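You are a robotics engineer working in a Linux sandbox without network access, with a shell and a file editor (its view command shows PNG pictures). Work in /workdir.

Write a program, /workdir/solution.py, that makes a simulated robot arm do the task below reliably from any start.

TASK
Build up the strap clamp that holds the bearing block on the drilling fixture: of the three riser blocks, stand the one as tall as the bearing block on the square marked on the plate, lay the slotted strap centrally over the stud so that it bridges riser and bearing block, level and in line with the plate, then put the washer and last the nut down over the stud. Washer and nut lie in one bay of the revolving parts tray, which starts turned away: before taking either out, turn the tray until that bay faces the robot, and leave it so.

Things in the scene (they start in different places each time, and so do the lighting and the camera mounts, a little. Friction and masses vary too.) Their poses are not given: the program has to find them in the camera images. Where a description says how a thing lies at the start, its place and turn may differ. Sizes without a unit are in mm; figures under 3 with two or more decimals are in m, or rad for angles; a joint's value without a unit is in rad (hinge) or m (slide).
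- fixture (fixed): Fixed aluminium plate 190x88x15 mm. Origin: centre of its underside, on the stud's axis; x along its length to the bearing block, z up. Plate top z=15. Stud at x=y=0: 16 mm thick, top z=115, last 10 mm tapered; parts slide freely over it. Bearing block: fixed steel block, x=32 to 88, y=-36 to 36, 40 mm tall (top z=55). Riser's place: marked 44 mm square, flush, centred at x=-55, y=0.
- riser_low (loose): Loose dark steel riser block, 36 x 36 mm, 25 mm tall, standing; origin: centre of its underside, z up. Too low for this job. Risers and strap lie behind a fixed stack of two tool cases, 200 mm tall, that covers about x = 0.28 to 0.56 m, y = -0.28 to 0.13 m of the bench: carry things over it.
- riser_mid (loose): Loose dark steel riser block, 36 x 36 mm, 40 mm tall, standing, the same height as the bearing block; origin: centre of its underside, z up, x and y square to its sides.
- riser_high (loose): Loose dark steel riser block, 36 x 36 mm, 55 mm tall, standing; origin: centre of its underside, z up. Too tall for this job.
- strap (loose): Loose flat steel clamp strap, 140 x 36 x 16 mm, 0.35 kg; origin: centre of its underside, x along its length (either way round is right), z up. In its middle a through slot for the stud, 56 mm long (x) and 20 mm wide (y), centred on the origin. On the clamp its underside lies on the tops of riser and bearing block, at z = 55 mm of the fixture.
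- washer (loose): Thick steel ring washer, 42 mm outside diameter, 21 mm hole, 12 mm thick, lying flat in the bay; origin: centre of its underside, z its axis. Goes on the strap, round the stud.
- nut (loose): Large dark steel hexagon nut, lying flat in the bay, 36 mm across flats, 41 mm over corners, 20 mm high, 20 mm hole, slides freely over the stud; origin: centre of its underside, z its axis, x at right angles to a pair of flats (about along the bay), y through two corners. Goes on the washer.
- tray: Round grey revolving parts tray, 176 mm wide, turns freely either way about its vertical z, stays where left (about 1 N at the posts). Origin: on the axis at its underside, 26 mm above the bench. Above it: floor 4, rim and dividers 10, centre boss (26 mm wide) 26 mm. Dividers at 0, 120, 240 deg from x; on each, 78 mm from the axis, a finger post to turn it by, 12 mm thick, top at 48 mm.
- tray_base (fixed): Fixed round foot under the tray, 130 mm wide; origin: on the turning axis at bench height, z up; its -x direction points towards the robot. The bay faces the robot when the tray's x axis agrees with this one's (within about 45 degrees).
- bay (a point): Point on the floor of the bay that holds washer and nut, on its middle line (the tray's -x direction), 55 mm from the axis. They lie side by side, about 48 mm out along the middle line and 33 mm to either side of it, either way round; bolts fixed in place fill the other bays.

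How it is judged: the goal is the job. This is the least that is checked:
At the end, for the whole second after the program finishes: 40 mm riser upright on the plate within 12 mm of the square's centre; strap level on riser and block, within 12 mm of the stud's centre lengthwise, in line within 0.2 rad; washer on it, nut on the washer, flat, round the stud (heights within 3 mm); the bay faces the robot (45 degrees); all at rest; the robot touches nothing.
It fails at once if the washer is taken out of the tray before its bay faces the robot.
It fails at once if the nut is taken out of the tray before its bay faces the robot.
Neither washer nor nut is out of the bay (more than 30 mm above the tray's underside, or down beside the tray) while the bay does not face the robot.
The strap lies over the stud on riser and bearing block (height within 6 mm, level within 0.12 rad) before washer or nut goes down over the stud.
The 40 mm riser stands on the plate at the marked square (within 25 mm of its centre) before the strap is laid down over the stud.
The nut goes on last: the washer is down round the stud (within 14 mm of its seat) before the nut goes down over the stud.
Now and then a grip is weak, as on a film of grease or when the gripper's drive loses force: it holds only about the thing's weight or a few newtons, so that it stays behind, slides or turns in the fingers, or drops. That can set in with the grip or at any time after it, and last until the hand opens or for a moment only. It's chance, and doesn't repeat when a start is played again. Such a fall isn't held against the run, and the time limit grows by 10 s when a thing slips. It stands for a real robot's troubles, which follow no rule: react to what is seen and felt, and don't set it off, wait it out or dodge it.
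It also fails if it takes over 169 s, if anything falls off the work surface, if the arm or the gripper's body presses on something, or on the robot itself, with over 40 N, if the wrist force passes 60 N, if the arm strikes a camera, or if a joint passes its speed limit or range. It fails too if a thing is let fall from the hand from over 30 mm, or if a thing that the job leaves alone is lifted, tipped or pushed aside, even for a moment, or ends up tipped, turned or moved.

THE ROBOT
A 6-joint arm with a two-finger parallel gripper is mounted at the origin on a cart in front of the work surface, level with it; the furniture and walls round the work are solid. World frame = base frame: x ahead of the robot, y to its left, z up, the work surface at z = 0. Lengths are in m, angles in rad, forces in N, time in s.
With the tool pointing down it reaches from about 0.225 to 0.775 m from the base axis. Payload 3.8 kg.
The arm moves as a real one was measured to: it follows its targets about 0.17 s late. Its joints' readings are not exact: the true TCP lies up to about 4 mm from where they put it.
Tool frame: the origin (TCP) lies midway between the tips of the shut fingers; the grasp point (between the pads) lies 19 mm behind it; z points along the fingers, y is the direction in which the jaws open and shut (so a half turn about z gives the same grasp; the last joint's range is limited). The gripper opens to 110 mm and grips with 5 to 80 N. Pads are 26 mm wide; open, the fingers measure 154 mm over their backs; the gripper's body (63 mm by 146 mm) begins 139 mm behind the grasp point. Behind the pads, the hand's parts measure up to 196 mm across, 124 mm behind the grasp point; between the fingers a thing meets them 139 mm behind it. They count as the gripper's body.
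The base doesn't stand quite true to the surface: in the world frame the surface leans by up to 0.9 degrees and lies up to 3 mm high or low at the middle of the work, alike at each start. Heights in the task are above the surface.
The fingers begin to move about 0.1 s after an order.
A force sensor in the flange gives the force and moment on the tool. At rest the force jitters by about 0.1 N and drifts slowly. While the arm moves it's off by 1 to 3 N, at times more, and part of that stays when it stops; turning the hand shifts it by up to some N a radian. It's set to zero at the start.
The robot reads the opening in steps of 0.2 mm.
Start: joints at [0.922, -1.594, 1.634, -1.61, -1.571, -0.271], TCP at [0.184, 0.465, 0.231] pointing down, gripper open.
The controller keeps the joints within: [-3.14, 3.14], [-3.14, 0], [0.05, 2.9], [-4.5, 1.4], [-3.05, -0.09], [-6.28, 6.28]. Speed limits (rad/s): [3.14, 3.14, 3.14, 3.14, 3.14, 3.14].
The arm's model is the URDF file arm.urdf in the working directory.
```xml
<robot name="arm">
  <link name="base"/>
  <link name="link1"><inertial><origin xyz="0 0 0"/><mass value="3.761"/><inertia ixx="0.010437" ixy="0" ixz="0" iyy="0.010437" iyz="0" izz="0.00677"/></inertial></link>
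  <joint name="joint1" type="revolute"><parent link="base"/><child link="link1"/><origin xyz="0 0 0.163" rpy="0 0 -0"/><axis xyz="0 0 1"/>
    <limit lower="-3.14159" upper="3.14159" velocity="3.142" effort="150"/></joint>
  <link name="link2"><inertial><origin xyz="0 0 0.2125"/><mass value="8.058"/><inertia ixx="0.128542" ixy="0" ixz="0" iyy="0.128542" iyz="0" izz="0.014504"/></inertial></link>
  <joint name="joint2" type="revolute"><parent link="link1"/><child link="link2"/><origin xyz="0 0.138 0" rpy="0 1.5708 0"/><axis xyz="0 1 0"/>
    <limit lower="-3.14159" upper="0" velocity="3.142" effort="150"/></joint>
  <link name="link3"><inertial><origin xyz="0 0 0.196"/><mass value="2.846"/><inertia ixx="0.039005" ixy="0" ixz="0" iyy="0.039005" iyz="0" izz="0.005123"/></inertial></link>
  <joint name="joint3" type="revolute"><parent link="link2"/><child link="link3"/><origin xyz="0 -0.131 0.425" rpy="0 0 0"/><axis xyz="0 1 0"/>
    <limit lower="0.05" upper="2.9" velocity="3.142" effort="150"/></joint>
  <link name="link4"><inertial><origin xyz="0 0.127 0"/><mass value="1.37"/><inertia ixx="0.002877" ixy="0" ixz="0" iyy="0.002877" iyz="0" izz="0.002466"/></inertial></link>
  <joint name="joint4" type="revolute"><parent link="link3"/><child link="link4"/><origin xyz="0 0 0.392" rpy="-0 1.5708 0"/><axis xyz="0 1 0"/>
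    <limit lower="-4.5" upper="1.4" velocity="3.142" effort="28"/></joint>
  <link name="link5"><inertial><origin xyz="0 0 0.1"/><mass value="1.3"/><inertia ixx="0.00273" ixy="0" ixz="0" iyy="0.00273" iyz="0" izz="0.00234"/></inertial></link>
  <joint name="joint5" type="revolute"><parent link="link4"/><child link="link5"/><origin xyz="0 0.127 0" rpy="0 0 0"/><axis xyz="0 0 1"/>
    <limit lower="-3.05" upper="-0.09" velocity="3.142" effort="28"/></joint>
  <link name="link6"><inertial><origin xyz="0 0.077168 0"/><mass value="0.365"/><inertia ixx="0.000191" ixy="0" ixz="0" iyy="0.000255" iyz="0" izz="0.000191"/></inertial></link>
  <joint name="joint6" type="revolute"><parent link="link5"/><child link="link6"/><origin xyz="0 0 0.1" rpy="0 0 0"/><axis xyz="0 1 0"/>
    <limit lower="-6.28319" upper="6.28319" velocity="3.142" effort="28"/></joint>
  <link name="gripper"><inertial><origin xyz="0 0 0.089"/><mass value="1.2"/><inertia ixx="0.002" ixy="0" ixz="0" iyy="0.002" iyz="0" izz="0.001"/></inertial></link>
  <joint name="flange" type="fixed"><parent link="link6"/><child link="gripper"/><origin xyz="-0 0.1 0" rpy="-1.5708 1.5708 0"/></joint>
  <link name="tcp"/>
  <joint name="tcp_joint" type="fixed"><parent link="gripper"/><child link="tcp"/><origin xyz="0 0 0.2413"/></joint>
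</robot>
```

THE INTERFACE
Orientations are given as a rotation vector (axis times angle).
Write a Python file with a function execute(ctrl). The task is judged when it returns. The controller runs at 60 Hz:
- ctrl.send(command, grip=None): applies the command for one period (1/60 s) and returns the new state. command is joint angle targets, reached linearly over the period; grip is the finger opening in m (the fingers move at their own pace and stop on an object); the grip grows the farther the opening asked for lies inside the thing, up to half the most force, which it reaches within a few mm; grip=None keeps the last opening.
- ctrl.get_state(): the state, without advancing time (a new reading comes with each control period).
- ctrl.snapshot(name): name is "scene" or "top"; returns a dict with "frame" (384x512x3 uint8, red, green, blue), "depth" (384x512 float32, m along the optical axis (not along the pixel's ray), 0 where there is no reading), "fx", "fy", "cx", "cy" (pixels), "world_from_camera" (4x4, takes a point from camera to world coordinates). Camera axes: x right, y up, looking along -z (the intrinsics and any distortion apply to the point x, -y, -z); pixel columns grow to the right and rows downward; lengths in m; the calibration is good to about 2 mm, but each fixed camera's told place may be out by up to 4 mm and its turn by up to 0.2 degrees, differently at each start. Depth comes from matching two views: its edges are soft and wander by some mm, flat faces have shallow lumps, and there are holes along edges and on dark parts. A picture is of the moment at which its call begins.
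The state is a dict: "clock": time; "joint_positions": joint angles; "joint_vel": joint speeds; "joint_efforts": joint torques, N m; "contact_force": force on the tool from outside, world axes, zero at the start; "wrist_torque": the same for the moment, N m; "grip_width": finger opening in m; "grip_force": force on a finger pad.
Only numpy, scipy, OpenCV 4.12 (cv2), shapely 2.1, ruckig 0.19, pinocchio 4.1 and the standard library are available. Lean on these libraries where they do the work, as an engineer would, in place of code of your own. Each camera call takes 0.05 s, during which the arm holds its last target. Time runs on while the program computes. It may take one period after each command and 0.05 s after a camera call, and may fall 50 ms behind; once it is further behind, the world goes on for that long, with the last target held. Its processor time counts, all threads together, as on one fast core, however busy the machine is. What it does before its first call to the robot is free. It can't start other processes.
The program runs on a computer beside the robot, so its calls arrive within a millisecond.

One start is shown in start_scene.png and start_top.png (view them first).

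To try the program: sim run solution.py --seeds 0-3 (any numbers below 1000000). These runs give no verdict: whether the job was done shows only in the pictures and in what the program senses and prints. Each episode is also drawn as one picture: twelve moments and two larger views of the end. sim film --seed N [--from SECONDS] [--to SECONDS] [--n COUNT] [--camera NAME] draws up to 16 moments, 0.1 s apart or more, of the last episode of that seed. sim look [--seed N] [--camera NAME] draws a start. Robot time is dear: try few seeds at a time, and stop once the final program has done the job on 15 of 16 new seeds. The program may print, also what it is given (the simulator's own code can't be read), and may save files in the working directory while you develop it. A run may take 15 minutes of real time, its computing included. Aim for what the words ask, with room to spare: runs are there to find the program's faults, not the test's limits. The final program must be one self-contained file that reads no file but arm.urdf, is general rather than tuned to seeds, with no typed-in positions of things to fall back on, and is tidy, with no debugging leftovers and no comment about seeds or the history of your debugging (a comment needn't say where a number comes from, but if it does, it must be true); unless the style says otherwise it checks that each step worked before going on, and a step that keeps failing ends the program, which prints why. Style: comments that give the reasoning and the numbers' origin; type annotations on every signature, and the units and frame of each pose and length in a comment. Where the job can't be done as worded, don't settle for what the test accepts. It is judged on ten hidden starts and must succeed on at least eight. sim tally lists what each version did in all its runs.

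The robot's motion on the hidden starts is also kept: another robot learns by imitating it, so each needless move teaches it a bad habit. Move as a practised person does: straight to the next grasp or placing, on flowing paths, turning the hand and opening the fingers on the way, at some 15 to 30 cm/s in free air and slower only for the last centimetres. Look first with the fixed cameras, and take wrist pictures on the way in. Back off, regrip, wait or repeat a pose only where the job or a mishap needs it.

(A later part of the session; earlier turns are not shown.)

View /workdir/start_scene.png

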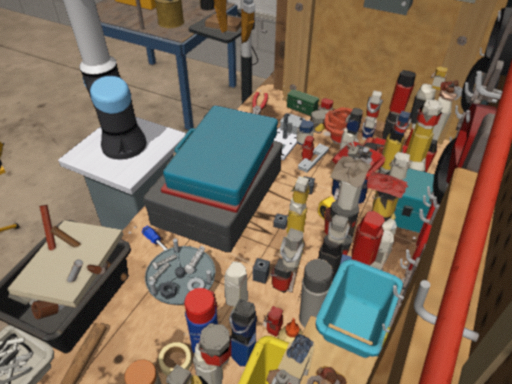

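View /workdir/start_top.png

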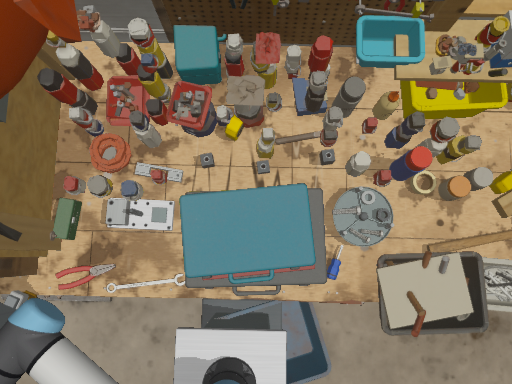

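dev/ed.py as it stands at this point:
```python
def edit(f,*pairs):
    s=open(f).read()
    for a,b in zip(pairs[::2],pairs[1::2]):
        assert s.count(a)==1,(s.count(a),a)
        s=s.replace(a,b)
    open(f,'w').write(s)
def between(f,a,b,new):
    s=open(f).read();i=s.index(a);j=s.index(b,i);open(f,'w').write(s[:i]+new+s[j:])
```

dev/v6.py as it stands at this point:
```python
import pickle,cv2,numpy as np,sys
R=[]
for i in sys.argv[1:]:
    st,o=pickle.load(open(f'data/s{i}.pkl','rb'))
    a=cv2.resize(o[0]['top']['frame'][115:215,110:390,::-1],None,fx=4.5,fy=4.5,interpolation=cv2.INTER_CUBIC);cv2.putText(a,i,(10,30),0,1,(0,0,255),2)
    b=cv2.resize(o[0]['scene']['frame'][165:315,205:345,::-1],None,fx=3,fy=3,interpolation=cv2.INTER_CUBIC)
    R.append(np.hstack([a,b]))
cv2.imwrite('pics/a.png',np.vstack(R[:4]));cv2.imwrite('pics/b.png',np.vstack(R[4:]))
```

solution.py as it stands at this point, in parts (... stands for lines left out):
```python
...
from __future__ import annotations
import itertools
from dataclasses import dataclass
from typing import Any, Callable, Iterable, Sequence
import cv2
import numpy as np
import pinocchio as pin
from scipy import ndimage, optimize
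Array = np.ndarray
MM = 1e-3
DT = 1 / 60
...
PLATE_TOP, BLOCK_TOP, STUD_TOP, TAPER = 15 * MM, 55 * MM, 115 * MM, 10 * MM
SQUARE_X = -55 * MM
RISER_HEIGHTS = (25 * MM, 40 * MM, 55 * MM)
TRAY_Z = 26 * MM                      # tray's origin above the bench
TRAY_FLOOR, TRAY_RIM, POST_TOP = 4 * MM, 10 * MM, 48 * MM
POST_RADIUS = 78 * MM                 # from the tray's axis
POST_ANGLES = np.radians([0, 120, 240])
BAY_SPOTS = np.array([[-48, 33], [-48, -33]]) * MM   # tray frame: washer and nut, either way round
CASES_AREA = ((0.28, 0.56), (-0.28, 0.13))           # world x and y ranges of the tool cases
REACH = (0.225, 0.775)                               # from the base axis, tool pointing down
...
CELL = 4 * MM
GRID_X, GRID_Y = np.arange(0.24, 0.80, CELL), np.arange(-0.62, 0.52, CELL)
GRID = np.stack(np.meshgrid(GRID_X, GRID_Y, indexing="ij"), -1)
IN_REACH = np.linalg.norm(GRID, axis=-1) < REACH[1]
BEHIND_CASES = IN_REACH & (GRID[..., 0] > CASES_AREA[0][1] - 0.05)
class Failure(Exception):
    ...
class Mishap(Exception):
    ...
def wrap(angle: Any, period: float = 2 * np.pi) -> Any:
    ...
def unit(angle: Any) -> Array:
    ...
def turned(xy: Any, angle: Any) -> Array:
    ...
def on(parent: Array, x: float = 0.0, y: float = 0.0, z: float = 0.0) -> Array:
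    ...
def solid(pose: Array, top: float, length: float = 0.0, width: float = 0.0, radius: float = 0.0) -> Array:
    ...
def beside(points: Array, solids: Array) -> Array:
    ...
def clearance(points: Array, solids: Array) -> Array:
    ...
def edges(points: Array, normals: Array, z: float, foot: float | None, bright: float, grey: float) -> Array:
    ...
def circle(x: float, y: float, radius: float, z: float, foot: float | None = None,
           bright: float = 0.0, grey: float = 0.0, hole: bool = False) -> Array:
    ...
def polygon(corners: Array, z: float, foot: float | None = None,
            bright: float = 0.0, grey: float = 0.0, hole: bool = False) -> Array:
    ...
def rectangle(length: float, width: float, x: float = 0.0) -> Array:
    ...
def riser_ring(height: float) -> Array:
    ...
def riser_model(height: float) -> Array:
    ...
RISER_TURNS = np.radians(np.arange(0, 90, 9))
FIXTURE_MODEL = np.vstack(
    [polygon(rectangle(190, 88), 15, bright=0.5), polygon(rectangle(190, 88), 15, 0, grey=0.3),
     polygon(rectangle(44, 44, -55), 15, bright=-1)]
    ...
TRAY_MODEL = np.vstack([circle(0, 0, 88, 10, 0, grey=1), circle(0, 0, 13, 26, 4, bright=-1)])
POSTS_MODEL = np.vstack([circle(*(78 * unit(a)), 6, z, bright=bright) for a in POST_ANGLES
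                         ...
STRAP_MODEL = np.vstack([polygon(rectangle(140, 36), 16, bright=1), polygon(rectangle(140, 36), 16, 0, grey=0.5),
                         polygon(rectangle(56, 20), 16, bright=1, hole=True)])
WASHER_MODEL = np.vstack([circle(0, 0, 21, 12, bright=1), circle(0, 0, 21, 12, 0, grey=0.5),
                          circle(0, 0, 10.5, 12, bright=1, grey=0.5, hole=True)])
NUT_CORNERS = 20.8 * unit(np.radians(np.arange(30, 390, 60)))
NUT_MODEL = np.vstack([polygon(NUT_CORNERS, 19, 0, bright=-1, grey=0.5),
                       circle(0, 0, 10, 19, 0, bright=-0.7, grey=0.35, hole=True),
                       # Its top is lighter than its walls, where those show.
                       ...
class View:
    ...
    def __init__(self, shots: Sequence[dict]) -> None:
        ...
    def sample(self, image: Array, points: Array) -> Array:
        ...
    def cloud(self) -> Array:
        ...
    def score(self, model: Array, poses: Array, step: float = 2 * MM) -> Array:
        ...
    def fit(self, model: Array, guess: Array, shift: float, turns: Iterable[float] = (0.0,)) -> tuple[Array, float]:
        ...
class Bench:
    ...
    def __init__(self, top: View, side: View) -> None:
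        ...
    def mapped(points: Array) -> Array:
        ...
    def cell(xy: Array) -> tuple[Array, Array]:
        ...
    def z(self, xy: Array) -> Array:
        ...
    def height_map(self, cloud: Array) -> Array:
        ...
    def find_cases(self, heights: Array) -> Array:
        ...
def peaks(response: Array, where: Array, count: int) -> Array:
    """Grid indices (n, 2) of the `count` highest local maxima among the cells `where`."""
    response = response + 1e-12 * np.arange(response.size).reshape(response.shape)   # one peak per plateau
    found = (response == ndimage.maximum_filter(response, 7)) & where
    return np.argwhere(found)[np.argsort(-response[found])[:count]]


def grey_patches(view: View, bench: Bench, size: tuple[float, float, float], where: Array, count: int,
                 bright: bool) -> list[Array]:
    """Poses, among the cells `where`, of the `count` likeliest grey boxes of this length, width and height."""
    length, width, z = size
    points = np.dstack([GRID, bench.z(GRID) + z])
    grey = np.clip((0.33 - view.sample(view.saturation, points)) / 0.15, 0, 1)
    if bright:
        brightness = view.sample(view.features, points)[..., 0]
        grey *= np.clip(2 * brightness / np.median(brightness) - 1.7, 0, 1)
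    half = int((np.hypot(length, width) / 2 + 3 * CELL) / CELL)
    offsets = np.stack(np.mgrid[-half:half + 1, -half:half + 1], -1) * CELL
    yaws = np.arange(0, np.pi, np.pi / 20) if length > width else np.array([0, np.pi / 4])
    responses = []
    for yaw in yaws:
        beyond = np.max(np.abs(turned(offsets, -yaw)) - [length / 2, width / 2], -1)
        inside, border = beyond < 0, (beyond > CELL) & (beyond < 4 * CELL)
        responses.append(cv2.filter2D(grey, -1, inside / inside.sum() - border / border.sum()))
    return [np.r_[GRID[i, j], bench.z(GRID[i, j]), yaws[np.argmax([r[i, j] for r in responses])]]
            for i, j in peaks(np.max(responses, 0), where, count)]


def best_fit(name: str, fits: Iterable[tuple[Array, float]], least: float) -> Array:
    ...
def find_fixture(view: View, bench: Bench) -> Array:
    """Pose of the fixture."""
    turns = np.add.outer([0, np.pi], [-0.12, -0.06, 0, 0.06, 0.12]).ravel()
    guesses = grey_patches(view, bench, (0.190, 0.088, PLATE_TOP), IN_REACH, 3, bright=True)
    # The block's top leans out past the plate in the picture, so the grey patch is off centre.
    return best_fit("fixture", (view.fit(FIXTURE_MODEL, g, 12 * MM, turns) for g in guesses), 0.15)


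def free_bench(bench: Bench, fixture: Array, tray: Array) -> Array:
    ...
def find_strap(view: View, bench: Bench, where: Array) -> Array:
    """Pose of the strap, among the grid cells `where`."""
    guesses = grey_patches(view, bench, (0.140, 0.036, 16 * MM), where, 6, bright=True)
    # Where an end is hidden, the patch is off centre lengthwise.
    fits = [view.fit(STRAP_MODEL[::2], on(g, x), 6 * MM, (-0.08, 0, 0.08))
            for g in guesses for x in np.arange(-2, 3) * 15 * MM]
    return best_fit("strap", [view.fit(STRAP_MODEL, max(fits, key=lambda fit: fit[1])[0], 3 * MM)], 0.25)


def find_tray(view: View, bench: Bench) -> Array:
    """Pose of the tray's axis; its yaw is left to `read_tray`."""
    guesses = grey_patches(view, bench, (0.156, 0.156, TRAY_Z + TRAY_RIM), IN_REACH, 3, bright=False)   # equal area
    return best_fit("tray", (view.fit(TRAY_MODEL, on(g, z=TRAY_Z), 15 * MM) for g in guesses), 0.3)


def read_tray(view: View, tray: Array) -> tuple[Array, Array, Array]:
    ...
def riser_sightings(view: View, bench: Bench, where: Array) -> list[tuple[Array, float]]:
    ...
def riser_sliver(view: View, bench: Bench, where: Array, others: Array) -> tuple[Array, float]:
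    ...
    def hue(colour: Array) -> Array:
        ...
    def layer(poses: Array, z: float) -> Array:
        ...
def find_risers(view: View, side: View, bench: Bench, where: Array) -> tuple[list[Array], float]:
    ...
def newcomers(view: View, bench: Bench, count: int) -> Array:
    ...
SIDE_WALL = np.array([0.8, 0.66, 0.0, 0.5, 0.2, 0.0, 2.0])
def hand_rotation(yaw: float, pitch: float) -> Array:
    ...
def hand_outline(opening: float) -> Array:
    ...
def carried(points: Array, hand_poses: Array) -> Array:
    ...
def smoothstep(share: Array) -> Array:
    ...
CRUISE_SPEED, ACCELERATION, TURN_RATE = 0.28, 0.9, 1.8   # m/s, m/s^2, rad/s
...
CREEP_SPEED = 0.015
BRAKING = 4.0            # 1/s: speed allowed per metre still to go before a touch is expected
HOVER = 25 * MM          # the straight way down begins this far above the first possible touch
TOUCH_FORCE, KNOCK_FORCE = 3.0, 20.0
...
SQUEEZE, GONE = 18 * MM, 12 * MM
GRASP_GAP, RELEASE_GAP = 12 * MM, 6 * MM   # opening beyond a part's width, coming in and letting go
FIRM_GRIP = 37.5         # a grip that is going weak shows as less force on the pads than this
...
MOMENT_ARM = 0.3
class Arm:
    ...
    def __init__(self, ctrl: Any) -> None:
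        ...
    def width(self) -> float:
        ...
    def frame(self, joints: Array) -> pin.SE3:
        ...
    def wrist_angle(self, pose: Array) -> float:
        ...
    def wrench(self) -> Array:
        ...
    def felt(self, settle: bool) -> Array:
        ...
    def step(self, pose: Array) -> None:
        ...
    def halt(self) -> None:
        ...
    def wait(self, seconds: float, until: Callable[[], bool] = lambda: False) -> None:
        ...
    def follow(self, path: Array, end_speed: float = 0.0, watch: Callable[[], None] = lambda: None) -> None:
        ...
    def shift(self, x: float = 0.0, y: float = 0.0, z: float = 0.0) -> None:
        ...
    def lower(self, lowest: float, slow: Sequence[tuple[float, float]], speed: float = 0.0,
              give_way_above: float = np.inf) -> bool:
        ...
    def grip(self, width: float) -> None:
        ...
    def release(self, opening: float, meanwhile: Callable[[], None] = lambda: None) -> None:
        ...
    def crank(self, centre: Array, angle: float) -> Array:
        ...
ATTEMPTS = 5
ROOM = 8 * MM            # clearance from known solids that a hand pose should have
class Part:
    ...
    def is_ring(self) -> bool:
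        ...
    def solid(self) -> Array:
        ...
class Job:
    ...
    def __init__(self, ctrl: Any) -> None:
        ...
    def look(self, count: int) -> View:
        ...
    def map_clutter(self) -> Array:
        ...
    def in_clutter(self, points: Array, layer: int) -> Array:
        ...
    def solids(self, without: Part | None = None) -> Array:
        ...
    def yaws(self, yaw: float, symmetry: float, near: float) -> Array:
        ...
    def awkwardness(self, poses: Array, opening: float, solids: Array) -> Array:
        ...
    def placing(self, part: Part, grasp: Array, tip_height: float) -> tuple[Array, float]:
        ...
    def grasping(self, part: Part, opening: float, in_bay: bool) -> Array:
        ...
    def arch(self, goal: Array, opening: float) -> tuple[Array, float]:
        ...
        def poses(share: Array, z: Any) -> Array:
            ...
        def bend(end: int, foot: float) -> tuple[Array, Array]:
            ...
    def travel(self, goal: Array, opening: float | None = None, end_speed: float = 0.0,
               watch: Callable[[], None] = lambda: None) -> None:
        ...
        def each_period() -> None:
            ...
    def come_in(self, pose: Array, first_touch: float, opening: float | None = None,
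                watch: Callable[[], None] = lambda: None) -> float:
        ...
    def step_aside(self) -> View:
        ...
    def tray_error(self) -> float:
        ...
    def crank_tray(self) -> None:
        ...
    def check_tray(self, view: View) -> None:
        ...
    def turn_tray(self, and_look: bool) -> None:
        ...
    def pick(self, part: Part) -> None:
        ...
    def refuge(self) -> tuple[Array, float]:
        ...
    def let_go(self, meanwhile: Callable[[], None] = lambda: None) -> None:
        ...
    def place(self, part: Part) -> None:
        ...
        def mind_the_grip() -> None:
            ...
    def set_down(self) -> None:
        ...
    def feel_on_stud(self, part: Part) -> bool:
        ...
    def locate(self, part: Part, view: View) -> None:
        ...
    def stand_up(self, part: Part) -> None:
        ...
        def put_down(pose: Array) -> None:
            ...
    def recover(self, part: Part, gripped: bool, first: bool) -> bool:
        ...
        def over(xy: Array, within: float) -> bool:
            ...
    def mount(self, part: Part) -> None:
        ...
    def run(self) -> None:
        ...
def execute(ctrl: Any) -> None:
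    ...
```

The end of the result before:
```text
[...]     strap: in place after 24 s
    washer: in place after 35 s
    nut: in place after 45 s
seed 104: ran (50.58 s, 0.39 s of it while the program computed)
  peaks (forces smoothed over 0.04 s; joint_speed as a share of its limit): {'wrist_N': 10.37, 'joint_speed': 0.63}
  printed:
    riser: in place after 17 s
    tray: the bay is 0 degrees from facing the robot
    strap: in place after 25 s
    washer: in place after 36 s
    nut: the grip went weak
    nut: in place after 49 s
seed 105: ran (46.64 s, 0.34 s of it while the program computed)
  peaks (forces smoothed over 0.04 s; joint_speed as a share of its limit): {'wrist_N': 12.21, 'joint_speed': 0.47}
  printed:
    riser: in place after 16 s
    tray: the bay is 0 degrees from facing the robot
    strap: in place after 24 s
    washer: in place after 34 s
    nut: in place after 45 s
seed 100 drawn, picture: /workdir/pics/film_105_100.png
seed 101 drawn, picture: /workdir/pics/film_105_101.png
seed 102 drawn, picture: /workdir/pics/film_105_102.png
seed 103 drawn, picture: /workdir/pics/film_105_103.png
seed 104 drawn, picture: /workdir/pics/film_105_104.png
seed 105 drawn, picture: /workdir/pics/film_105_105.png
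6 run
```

```bash
cd /workdir; cat > dev/en.py <<'E'
import cv2,sys,glob,numpy as np,os
R=[]
for s in sys.argv[1:]:
    f=max(glob.glob(f'pics/film_*_{s}.png'),key=os.path.getmtime);im=cv2.imread(f)
    a=cv2.resize(im[750:840,885:965],None,fx=4.5,fy=4.5,interpolation=cv2.INTER_CUBIC)
    b=cv2.resize(im[800:1010,170:500],None,fx=405/210,fy=405/210,interpolation=cv2.INTER_CUBIC)[:405,:520+110]
    cv2.putText(a,s,(10,30),0,1,(0,0,255),2);R.append(np.hstack([a,b]))
if len(R)%2:R.append(R[0]*0)
cv2.imwrite('pics/a.png',np.vstack([np.hstack(R[i:i+2]) for i in range(0,len(R),2)]))
E
python3 dev/en.py 100 101 102 103 104 105; sim film --seed 104 --from 40 --to 50.5 --n 12 --camera scene
```

View /workdir/pics/a.png

```text
picture: /workdir/pics/part_1_104.png
```

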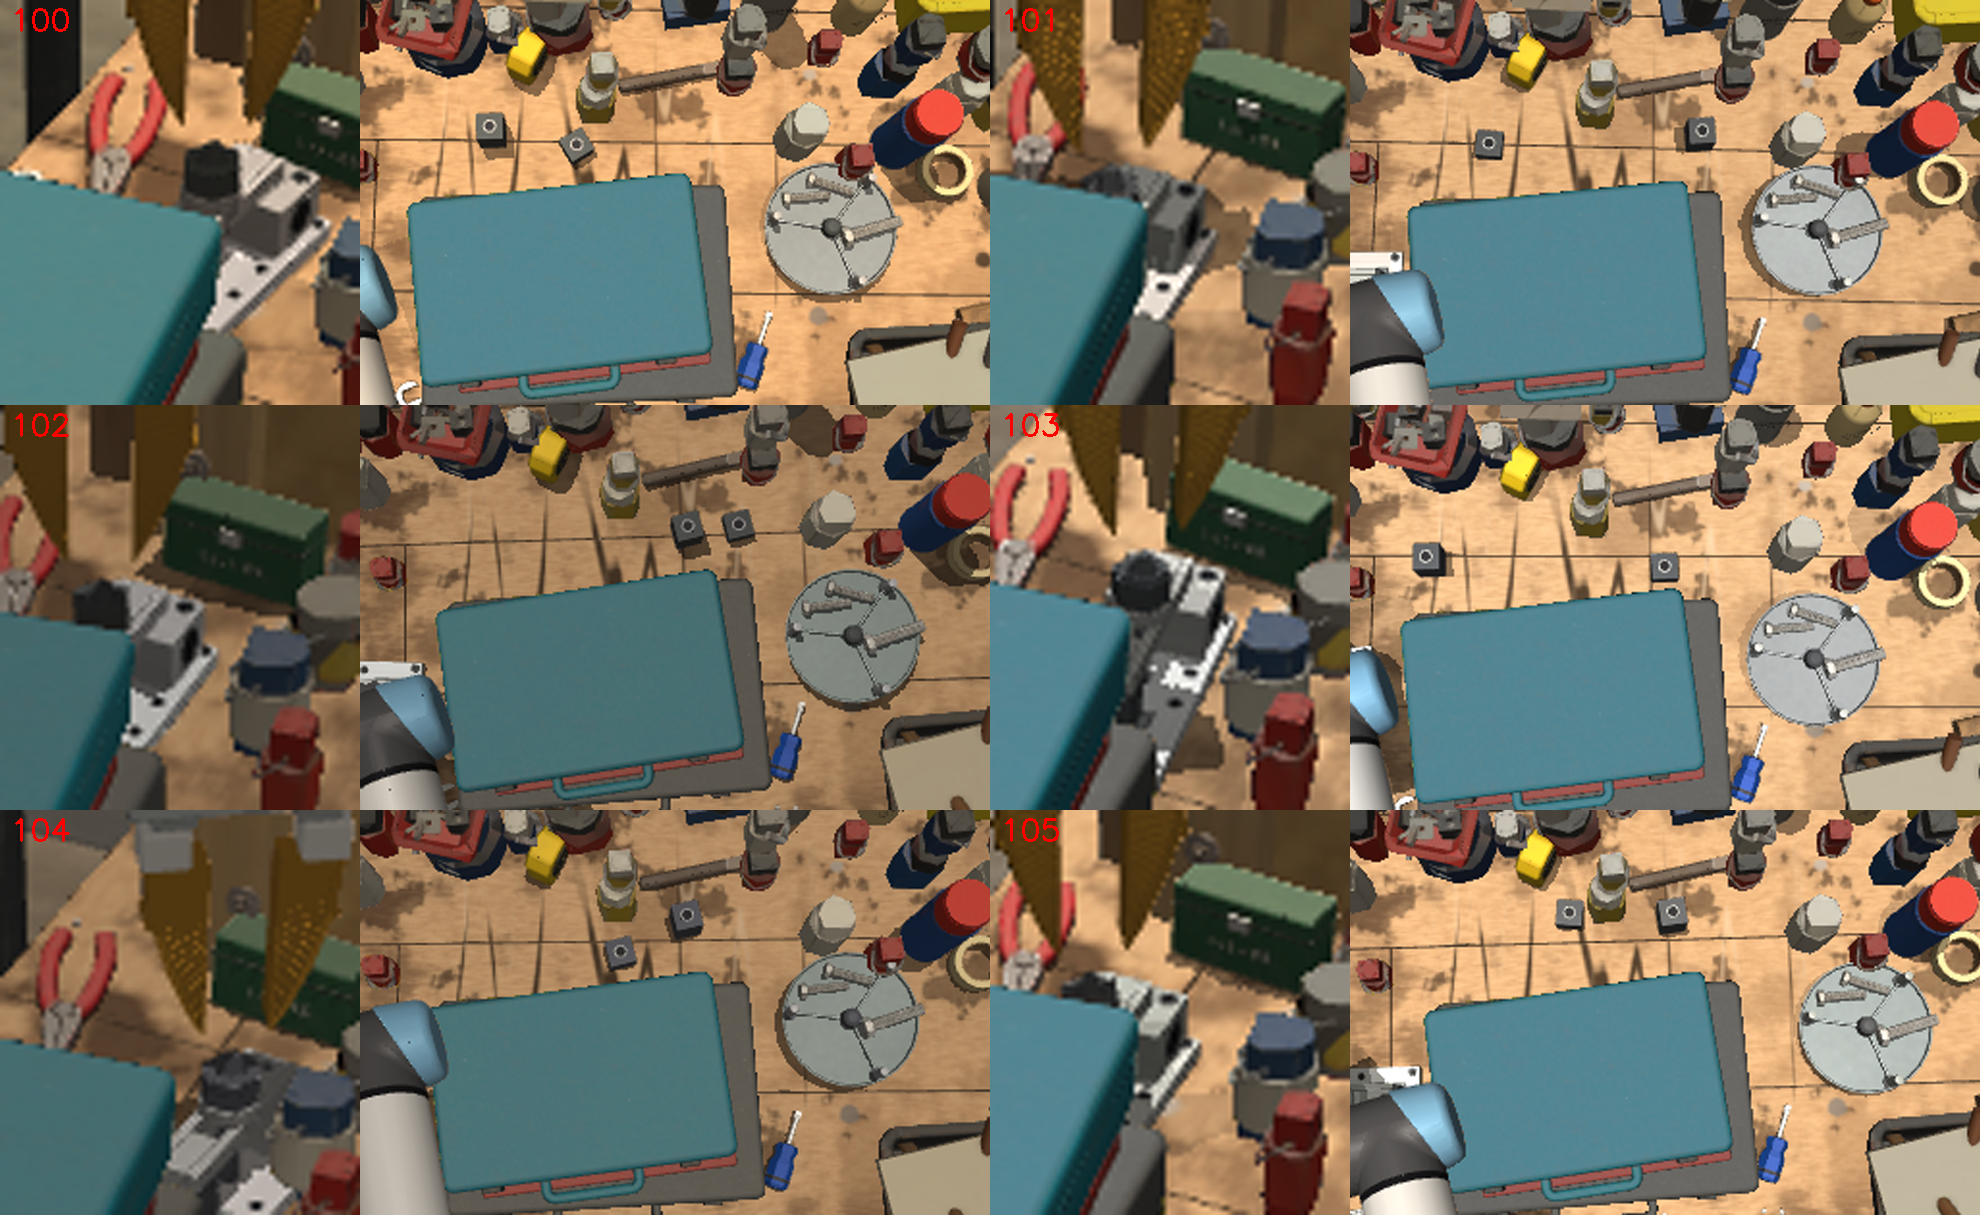

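```bash
cd /workdir; sim run solution.py --seeds 106-115 | grep -v -e drawn -e printed; python3 dev/en.py 106 107 108 109 110 111 112 113 114 115
```

View /workdir/pics/a.png

```text
seed 106: ran (2.03 s, 0.38 s of it while the program computed)
  peaks (forces smoothed over 0.04 s; joint_speed as a share of its limit): {'wrist_N': 0.03, 'joint_speed': 0.0}
    Stopped: the strap is not to be seen (best match 0.20)
seed 107: ran (46.55 s, 0.5 s of it while the program computed)
  peaks (forces smoothed over 0.04 s; joint_speed as a share of its limit): {'wrist_N': 9.84, 'joint_speed': 0.42}
    riser: in place after 16 s
    tray: the bay is 0 degrees from facing the robot
    strap: in place after 23 s
    washer: in place after 34 s
    nut: in place after 44 s
seed 108: ran (54.94 s, 1.39 s of it while the program computed)
  peaks (forces smoothed over 0.04 s; joint_speed as a share of its limit): {'wrist_N': 11.19, 'joint_speed': 0.47}
    riser: in place after 17 s
    strap: it slipped out of the fingers
    tray: the bay is 0 degrees from facing the robot
    strap: in place after 32 s
    washer: in place after 43 s
    nut: in place after 53 s
seed 109: ran (49.66 s, 0.34 s of it while the program computed)
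  peaks (forces smoothed over 0.04 s; joint_speed as a share of its limit): {'wrist_N': 14.29, 'joint_speed': 0.49}
    riser: in place after 17 s
    tray: the bay is 1 degrees from facing the robot
    strap: in place after 25 s
    washer: in place after 35 s
    nut: the grip went weak
    nut: it slipped out of the fingers
    nut: in place after 48 s
seed 110: ran (46.83 s, 0.5 s of it while the program computed)
  peaks (forces smoothed over 0.04 s; joint_speed as a share of its limit): {'wrist_N': 12.62, 'joint_speed': 0.47}
    riser: in place after 17 s
    tray: the bay is 7 degrees from facing the robot
    strap: in place after 24 s
    washer: in place after 35 s
    nut: in place after 45 s
seed 111: ran (46.0 s, 0.38 s of it while the program computed)
  peaks (forces smoothed over 0.04 s; joint_speed as a share of its limit): {'wrist_N': 10.32, 'joint_speed': 0.41}
    riser: in place after 16 s
    tray: the bay is 1 degrees from facing the robot
    strap: in place after 23 s
    washer: in place after 34 s
    nut: in place after 44 s
seed 112: ran (47.2 s, 0.43 s of it while the program computed)
  peaks (forces smoothed over 0.04 s; joint_speed as a share of its limit): {'wrist_N': 11.64, 'joint_speed': 0.48}
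    riser: in place after 17 s
    tray: the bay is 1 degrees from facing the robot
    strap: in place after 25 s
    washer: in place after 35 s
    nut: in place after 45 s
seed 113: ran (47.8 s, 0.43 s of it while the program computed)
  peaks (forces smoothed over 0.04 s; joint_speed as a share of its limit): {'wrist_N': 10.44, 'joint_speed': 0.48}
    riser: in place after 18 s
    tray: the bay is 1 degrees from facing the robot
    strap: in place after 25 s
    washer: in place after 35 s
    nut: in place after 46 s
seed 114: ran (45.5 s, 0.43 s of it while the program computed)
  peaks (forces smoothed over 0.04 s; joint_speed as a share of its limit): {'wrist_N': 8.21, 'joint_speed': 0.39}
    riser: in place after 16 s
    tray: the bay is 1 degrees from facing the robot
    strap: in place after 23 s
    washer: in place after 33 s
    nut: in place after 43 s
seed 115: ran (46.78 s, 0.37 s of it while the program computed)
  peaks (forces smoothed over 0.04 s; joint_speed as a share of its limit): {'wrist_N': 11.07, 'joint_speed': 0.47}
    riser: in place after 16 s
    tray: the bay is 1 degrees from facing the robot
    strap: in place after 24 s
    washer: in place after 35 s
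    nut: in place after 45 s
10 run
Traceback (most recent call last):
  File "/workdir/dev/en.py", line 4, in <module>
    f=max(glob.glob(f'pics/film_*_{s}.png'),key=os.path.getmtime);im=cv2.imread(f)
ValueError: max() iterable argument is empty
```

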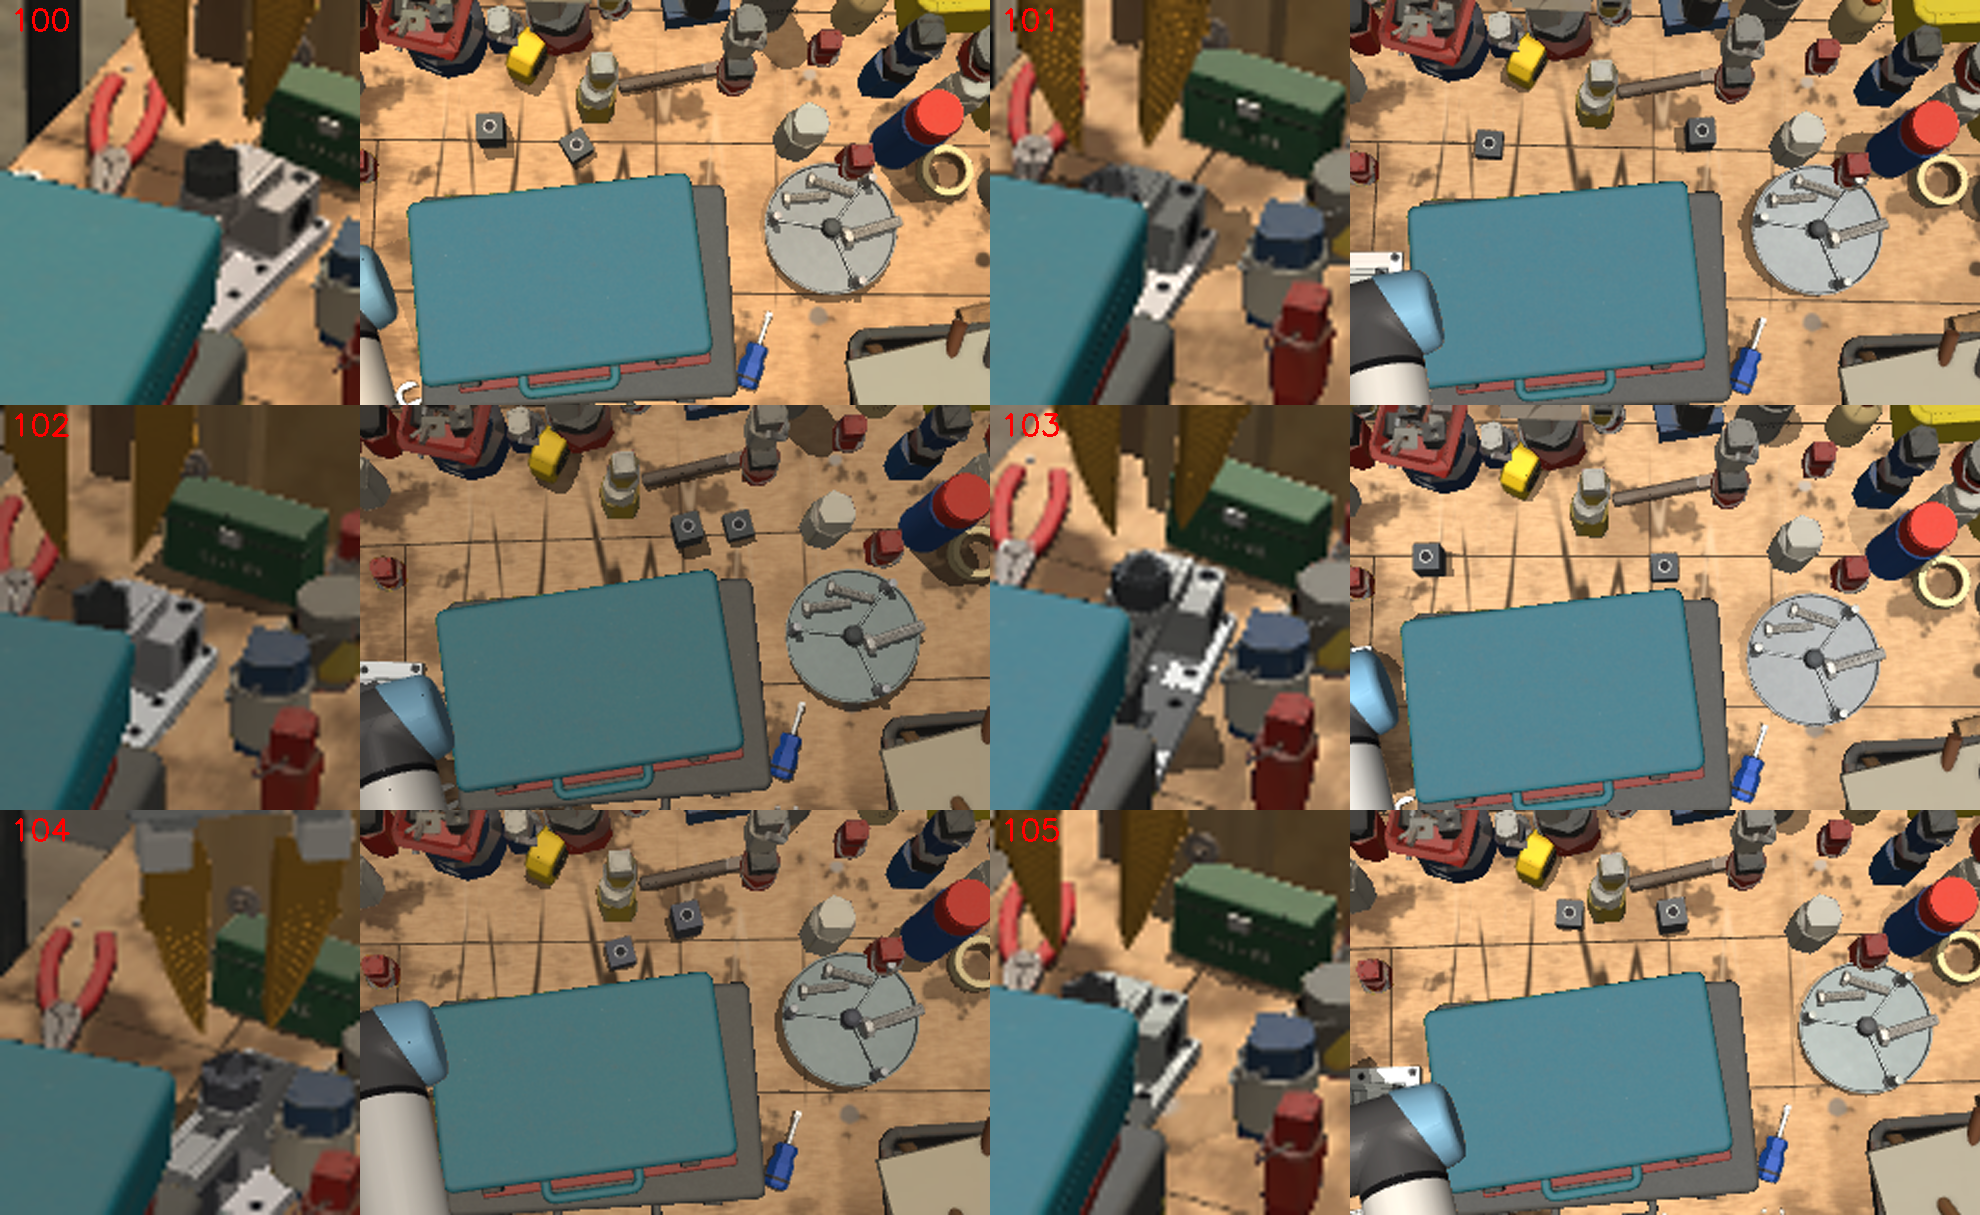

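```bash
cd /workdir; ls pics | grep -E '_1(0[6-9]|1[0-5])'; cat dev/cap.py; sim look --seed 106 --camera top
```

```text
film_115_107.png
film_115_108.png
film_115_109.png
film_115_110.png
film_115_111.png
film_115_112.png
film_115_113.png
film_115_114.png
film_115_115.png
import numpy as np, pickle, time
def execute(ctrl):
    st=ctrl.get_state()
    out=[{'top':ctrl.snapshot('top')} for i in range(6)];out[0]['scene']=ctrl.snapshot('scene')
    n='data/cap_%d.pkl'%time.time_ns();pickle.dump((st,out),open(n,'wb'));print(n)
picture: /workdir/pics/look_3.png
```

```bash
cd /workdir; python3 dev/en.py 107 108 109 110 111 112 113 114 115; python3 -c "
import cv2;im=cv2.imread('pics/look_3.png');print(im.shape);h,w=im.shape[:2];cv2.imwrite('pics/b.png',cv2.resize(im[int(h*.28):int(h*.7),int(w*.1):int(w*.8)],(1400,630),interpolation=cv2.INTER_CUBIC))"
```

View /workdir/pics/a.png

View /workdir/pics/b.png

```text
(384, 512, 3)
```

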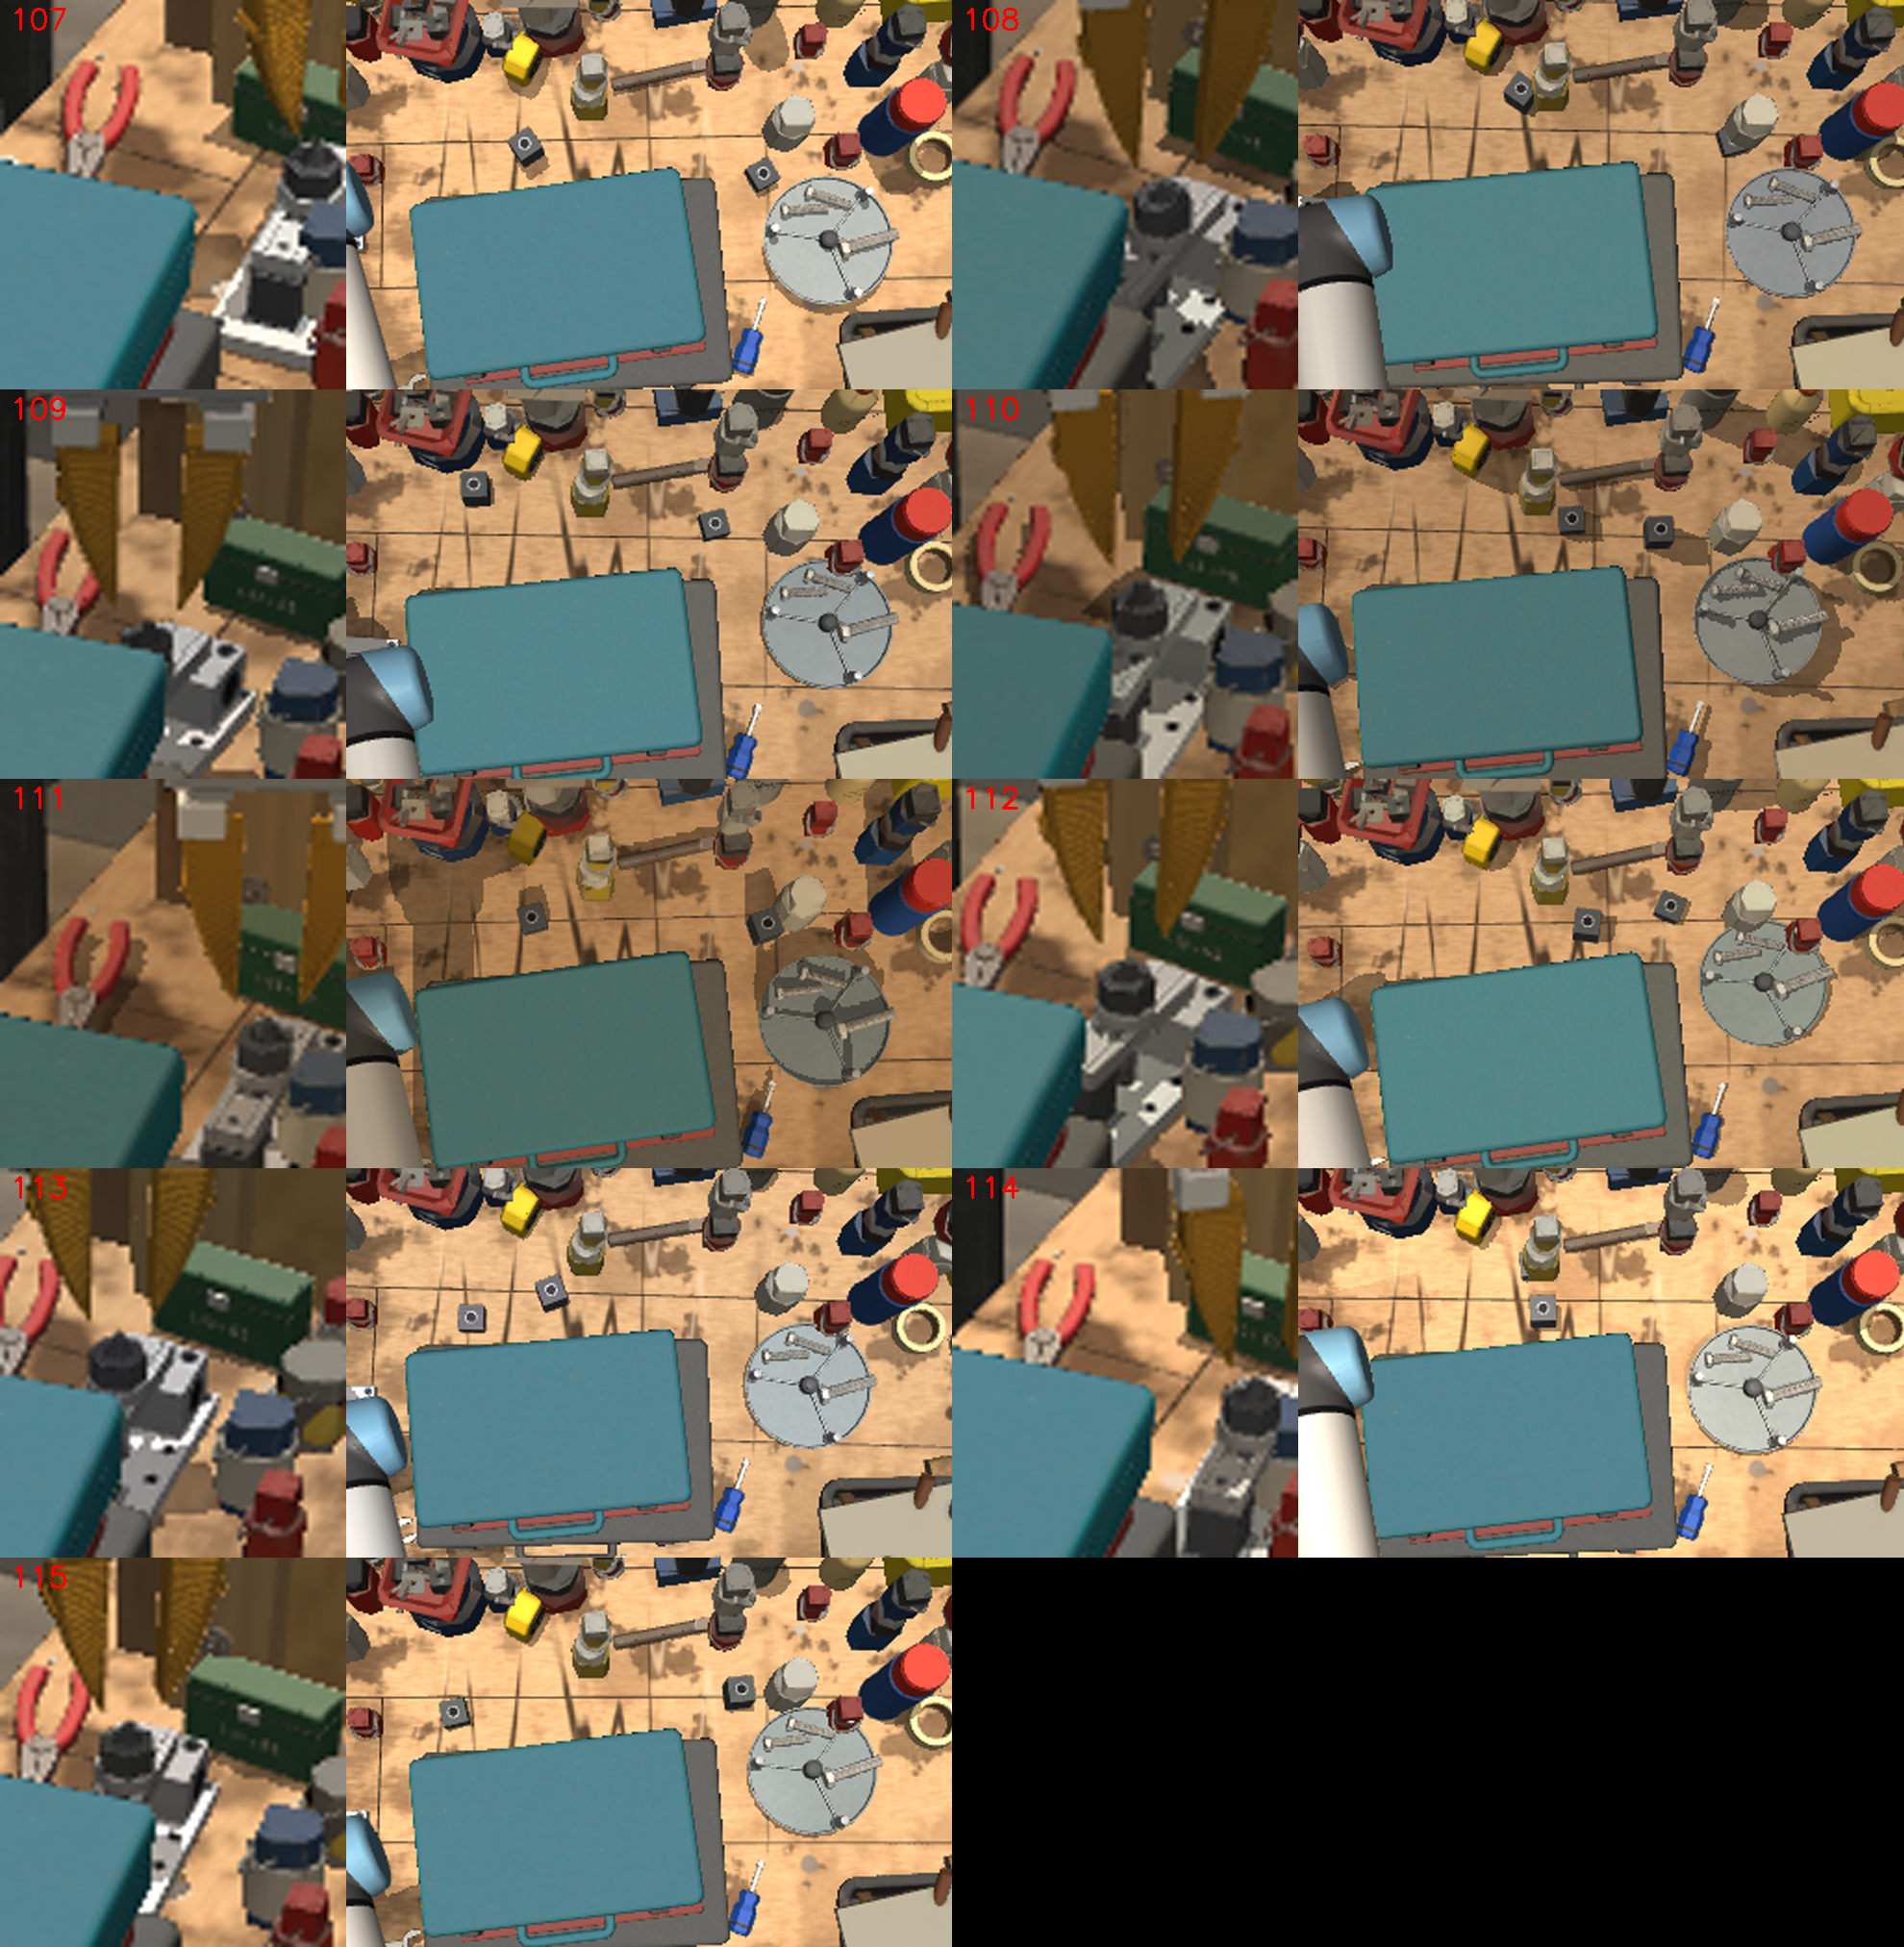

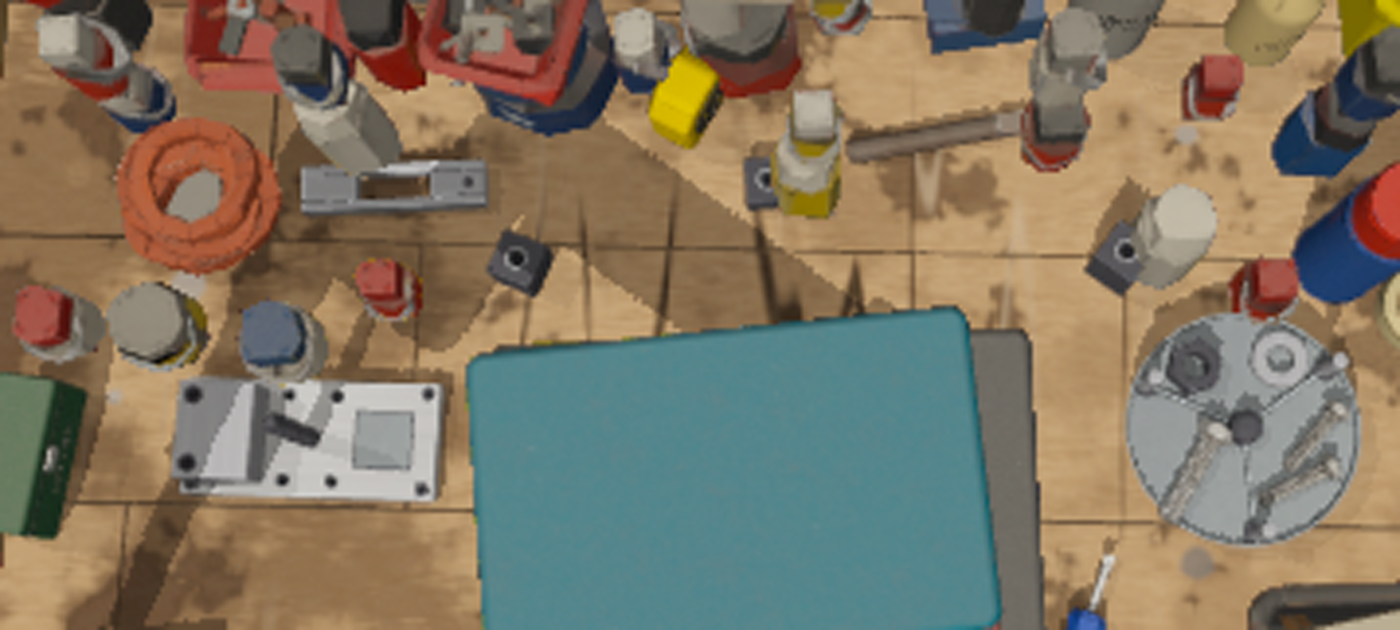

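```bash
cd /workdir; cp solution.py dev/sol_v1.py; sim run dev/cap.py --seeds 106 | grep cap_; mv data/cap_*.pkl data/s60.pkl
python3 - <<'E'
import sys;sys.path.insert(0,'dev')
from ed import *
between('solution.py','def grey_patches(','    half = int(','''def grey_patches(view: View, bench: Bench, size: tuple[float, float, float], where: Array, count: int) -> list[Array]:
    """Poses, among the cells `where`, of the `count` likeliest grey boxes of this length, width and height."""
    length, width, z = size
    points = np.dstack([GRID, bench.z(GRID) + z])
    # Shadows change the brightness, so it is height that tells steel from grey bottles and cases.
    grey = np.clip((0.33 - view.sample(view.saturation, points)) / 0.15, 0, 1)
    grey *= view.sample(ndimage.minimum_filter(bench.seen_z, 3), points) < z + 50 * MM
''')
edit('solution.py','IN_REACH, 3, bright=True)','IN_REACH, 3)','where, 6, bright=True)','where, 6)','IN_REACH, 3, bright=False)','IN_REACH, 3)')
E
cat > dev/t7.py <<'E'
import pickle,sys,numpy as np,cv2,copy,time
sys.dont_write_bytecode=True;sys.path[:0]=['.','dev']
import solution as N, sol_v1 as O
np.set_printoptions(precision=1,suppress=True,linewidth=200);cv2.setNumThreads(1)
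def see(M,o):
    S={};bf=M.best_fit
    def b2(n,f,l):
        f=list(f);S[n[:4]]=round(max(x[1] for x in f),2);return bf(n,f,l)
    M.best_fit=b2
    try:
        v=M.View([x['top'] for x in o]);sv=M.View([o[0]['scene']]);b=M.Bench(v,sv);f=M.find_fixture(v,b);t,w,n=M.read_tray(v,M.find_tray(v,b));fr=M.free_bench(b,f,t)
        s=M.find_strap(v,b,fr)
        try:r=M.find_risers(v,sv,b,fr)[0][1]
        except M.Failure:r=np.zeros(4)
        return np.array([f,t,w,n,s,r]),S
    except M.Failure as e:return None,str(e)
    finally:M.best_fit=bf
rng=np.random.default_rng(0);mins={}
for i in range(61):
    st,o=pickle.load(open(f'data/s{i}.pkl','rb'));a,_=see(O,o);b,S=see(N,o)
    if a is None or b is None:print(i,'old',a is not None,'new',b,S)
    else:
        d=np.linalg.norm(a[:,:2]-b[:,:2],axis=1)*1e3
        if d.max()>1:print(i,'differs',d,S)
    if b is None:continue
    for k in range(2):
        o2=copy.deepcopy(o);r,c=np.indices((384,512));an=rng.uniform(0,6.28);c0=(rng.uniform(130,200),rng.uniform(150,230)) if k else (rng.uniform(230,380),rng.uniform(150,200))
        u=(c-c0[0])*np.cos(an)+(r-c0[1])*np.sin(an);m=cv2.GaussianBlur(np.where(np.abs(u)<rng.uniform(20,70),0.62,1.0),(0,0),.7)
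        for x in o2:x['top']['frame']=(x['top']['frame']*m[...,None]).astype(np.uint8)
        e,S=see(N,o2)
        if e is None:print(i,k,'shadow',S);continue
        for n in S:mins.setdefault(n,[]).append(S[n])
        d=np.linalg.norm(e[:,:2]-b[:,:2],axis=1)*1e3
        if d.max()>2:print(i,k,'shadow differs',d,S)
print({n:[float(x) for x in sorted(v)[:4]] for n,v in mins.items()})
E
OMP_NUM_THREADS=1 python3 dev/t7.py
```

```text
    data/cap_1799221820336296504.pkl
19 0 shadow differs [  0.1   0.    0.5   0.3   0.  660.9] {'fixt': 0.79, 'tray': 0.72, 'bay ': 0.76, 'stra': 0.68}
25 0 shadow differs [  0.    0.1   0.1   0.4   0.3 119.7] {'fixt': 0.74, 'tray': 0.6, 'bay ': 0.62, 'stra': 0.58}
54 0 shadow differs [  0.2   0.1   0.1   0.1   0.  711.2] {'fixt': 0.68, 'tray': 0.64, 'bay ': 0.66, 'stra': 0.67}
54 1 shadow differs [  0.2   0.1   0.1   0.2   0.1 181.8] {'fixt': 0.68, 'tray': 0.68, 'bay ': 0.79, 'stra': 0.74}
60 old False new [[ 0.5  0.3 -0.   1.6]
 [ 0.5 -0.4  0.   3.3]
 [ 0.5 -0.4  0.   3.2]
 [ 0.5 -0.4  0.   3.4]
 [ 0.7  0.2 -0.   1.6]
 [ 0.6  0.1 -0.   1.2]] {'fixt': 0.75, 'tray': 0.7, 'bay ': 0.72, 'stra': 0.7}
{'fixt': [0.44, 0.48, 0.5, 0.52], 'tray': [0.58, 0.58, 0.58, 0.58], 'bay ': [0.5, 0.53, 0.57, 0.57], 'stra': [0.39, 0.41, 0.44, 0.44]}
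```

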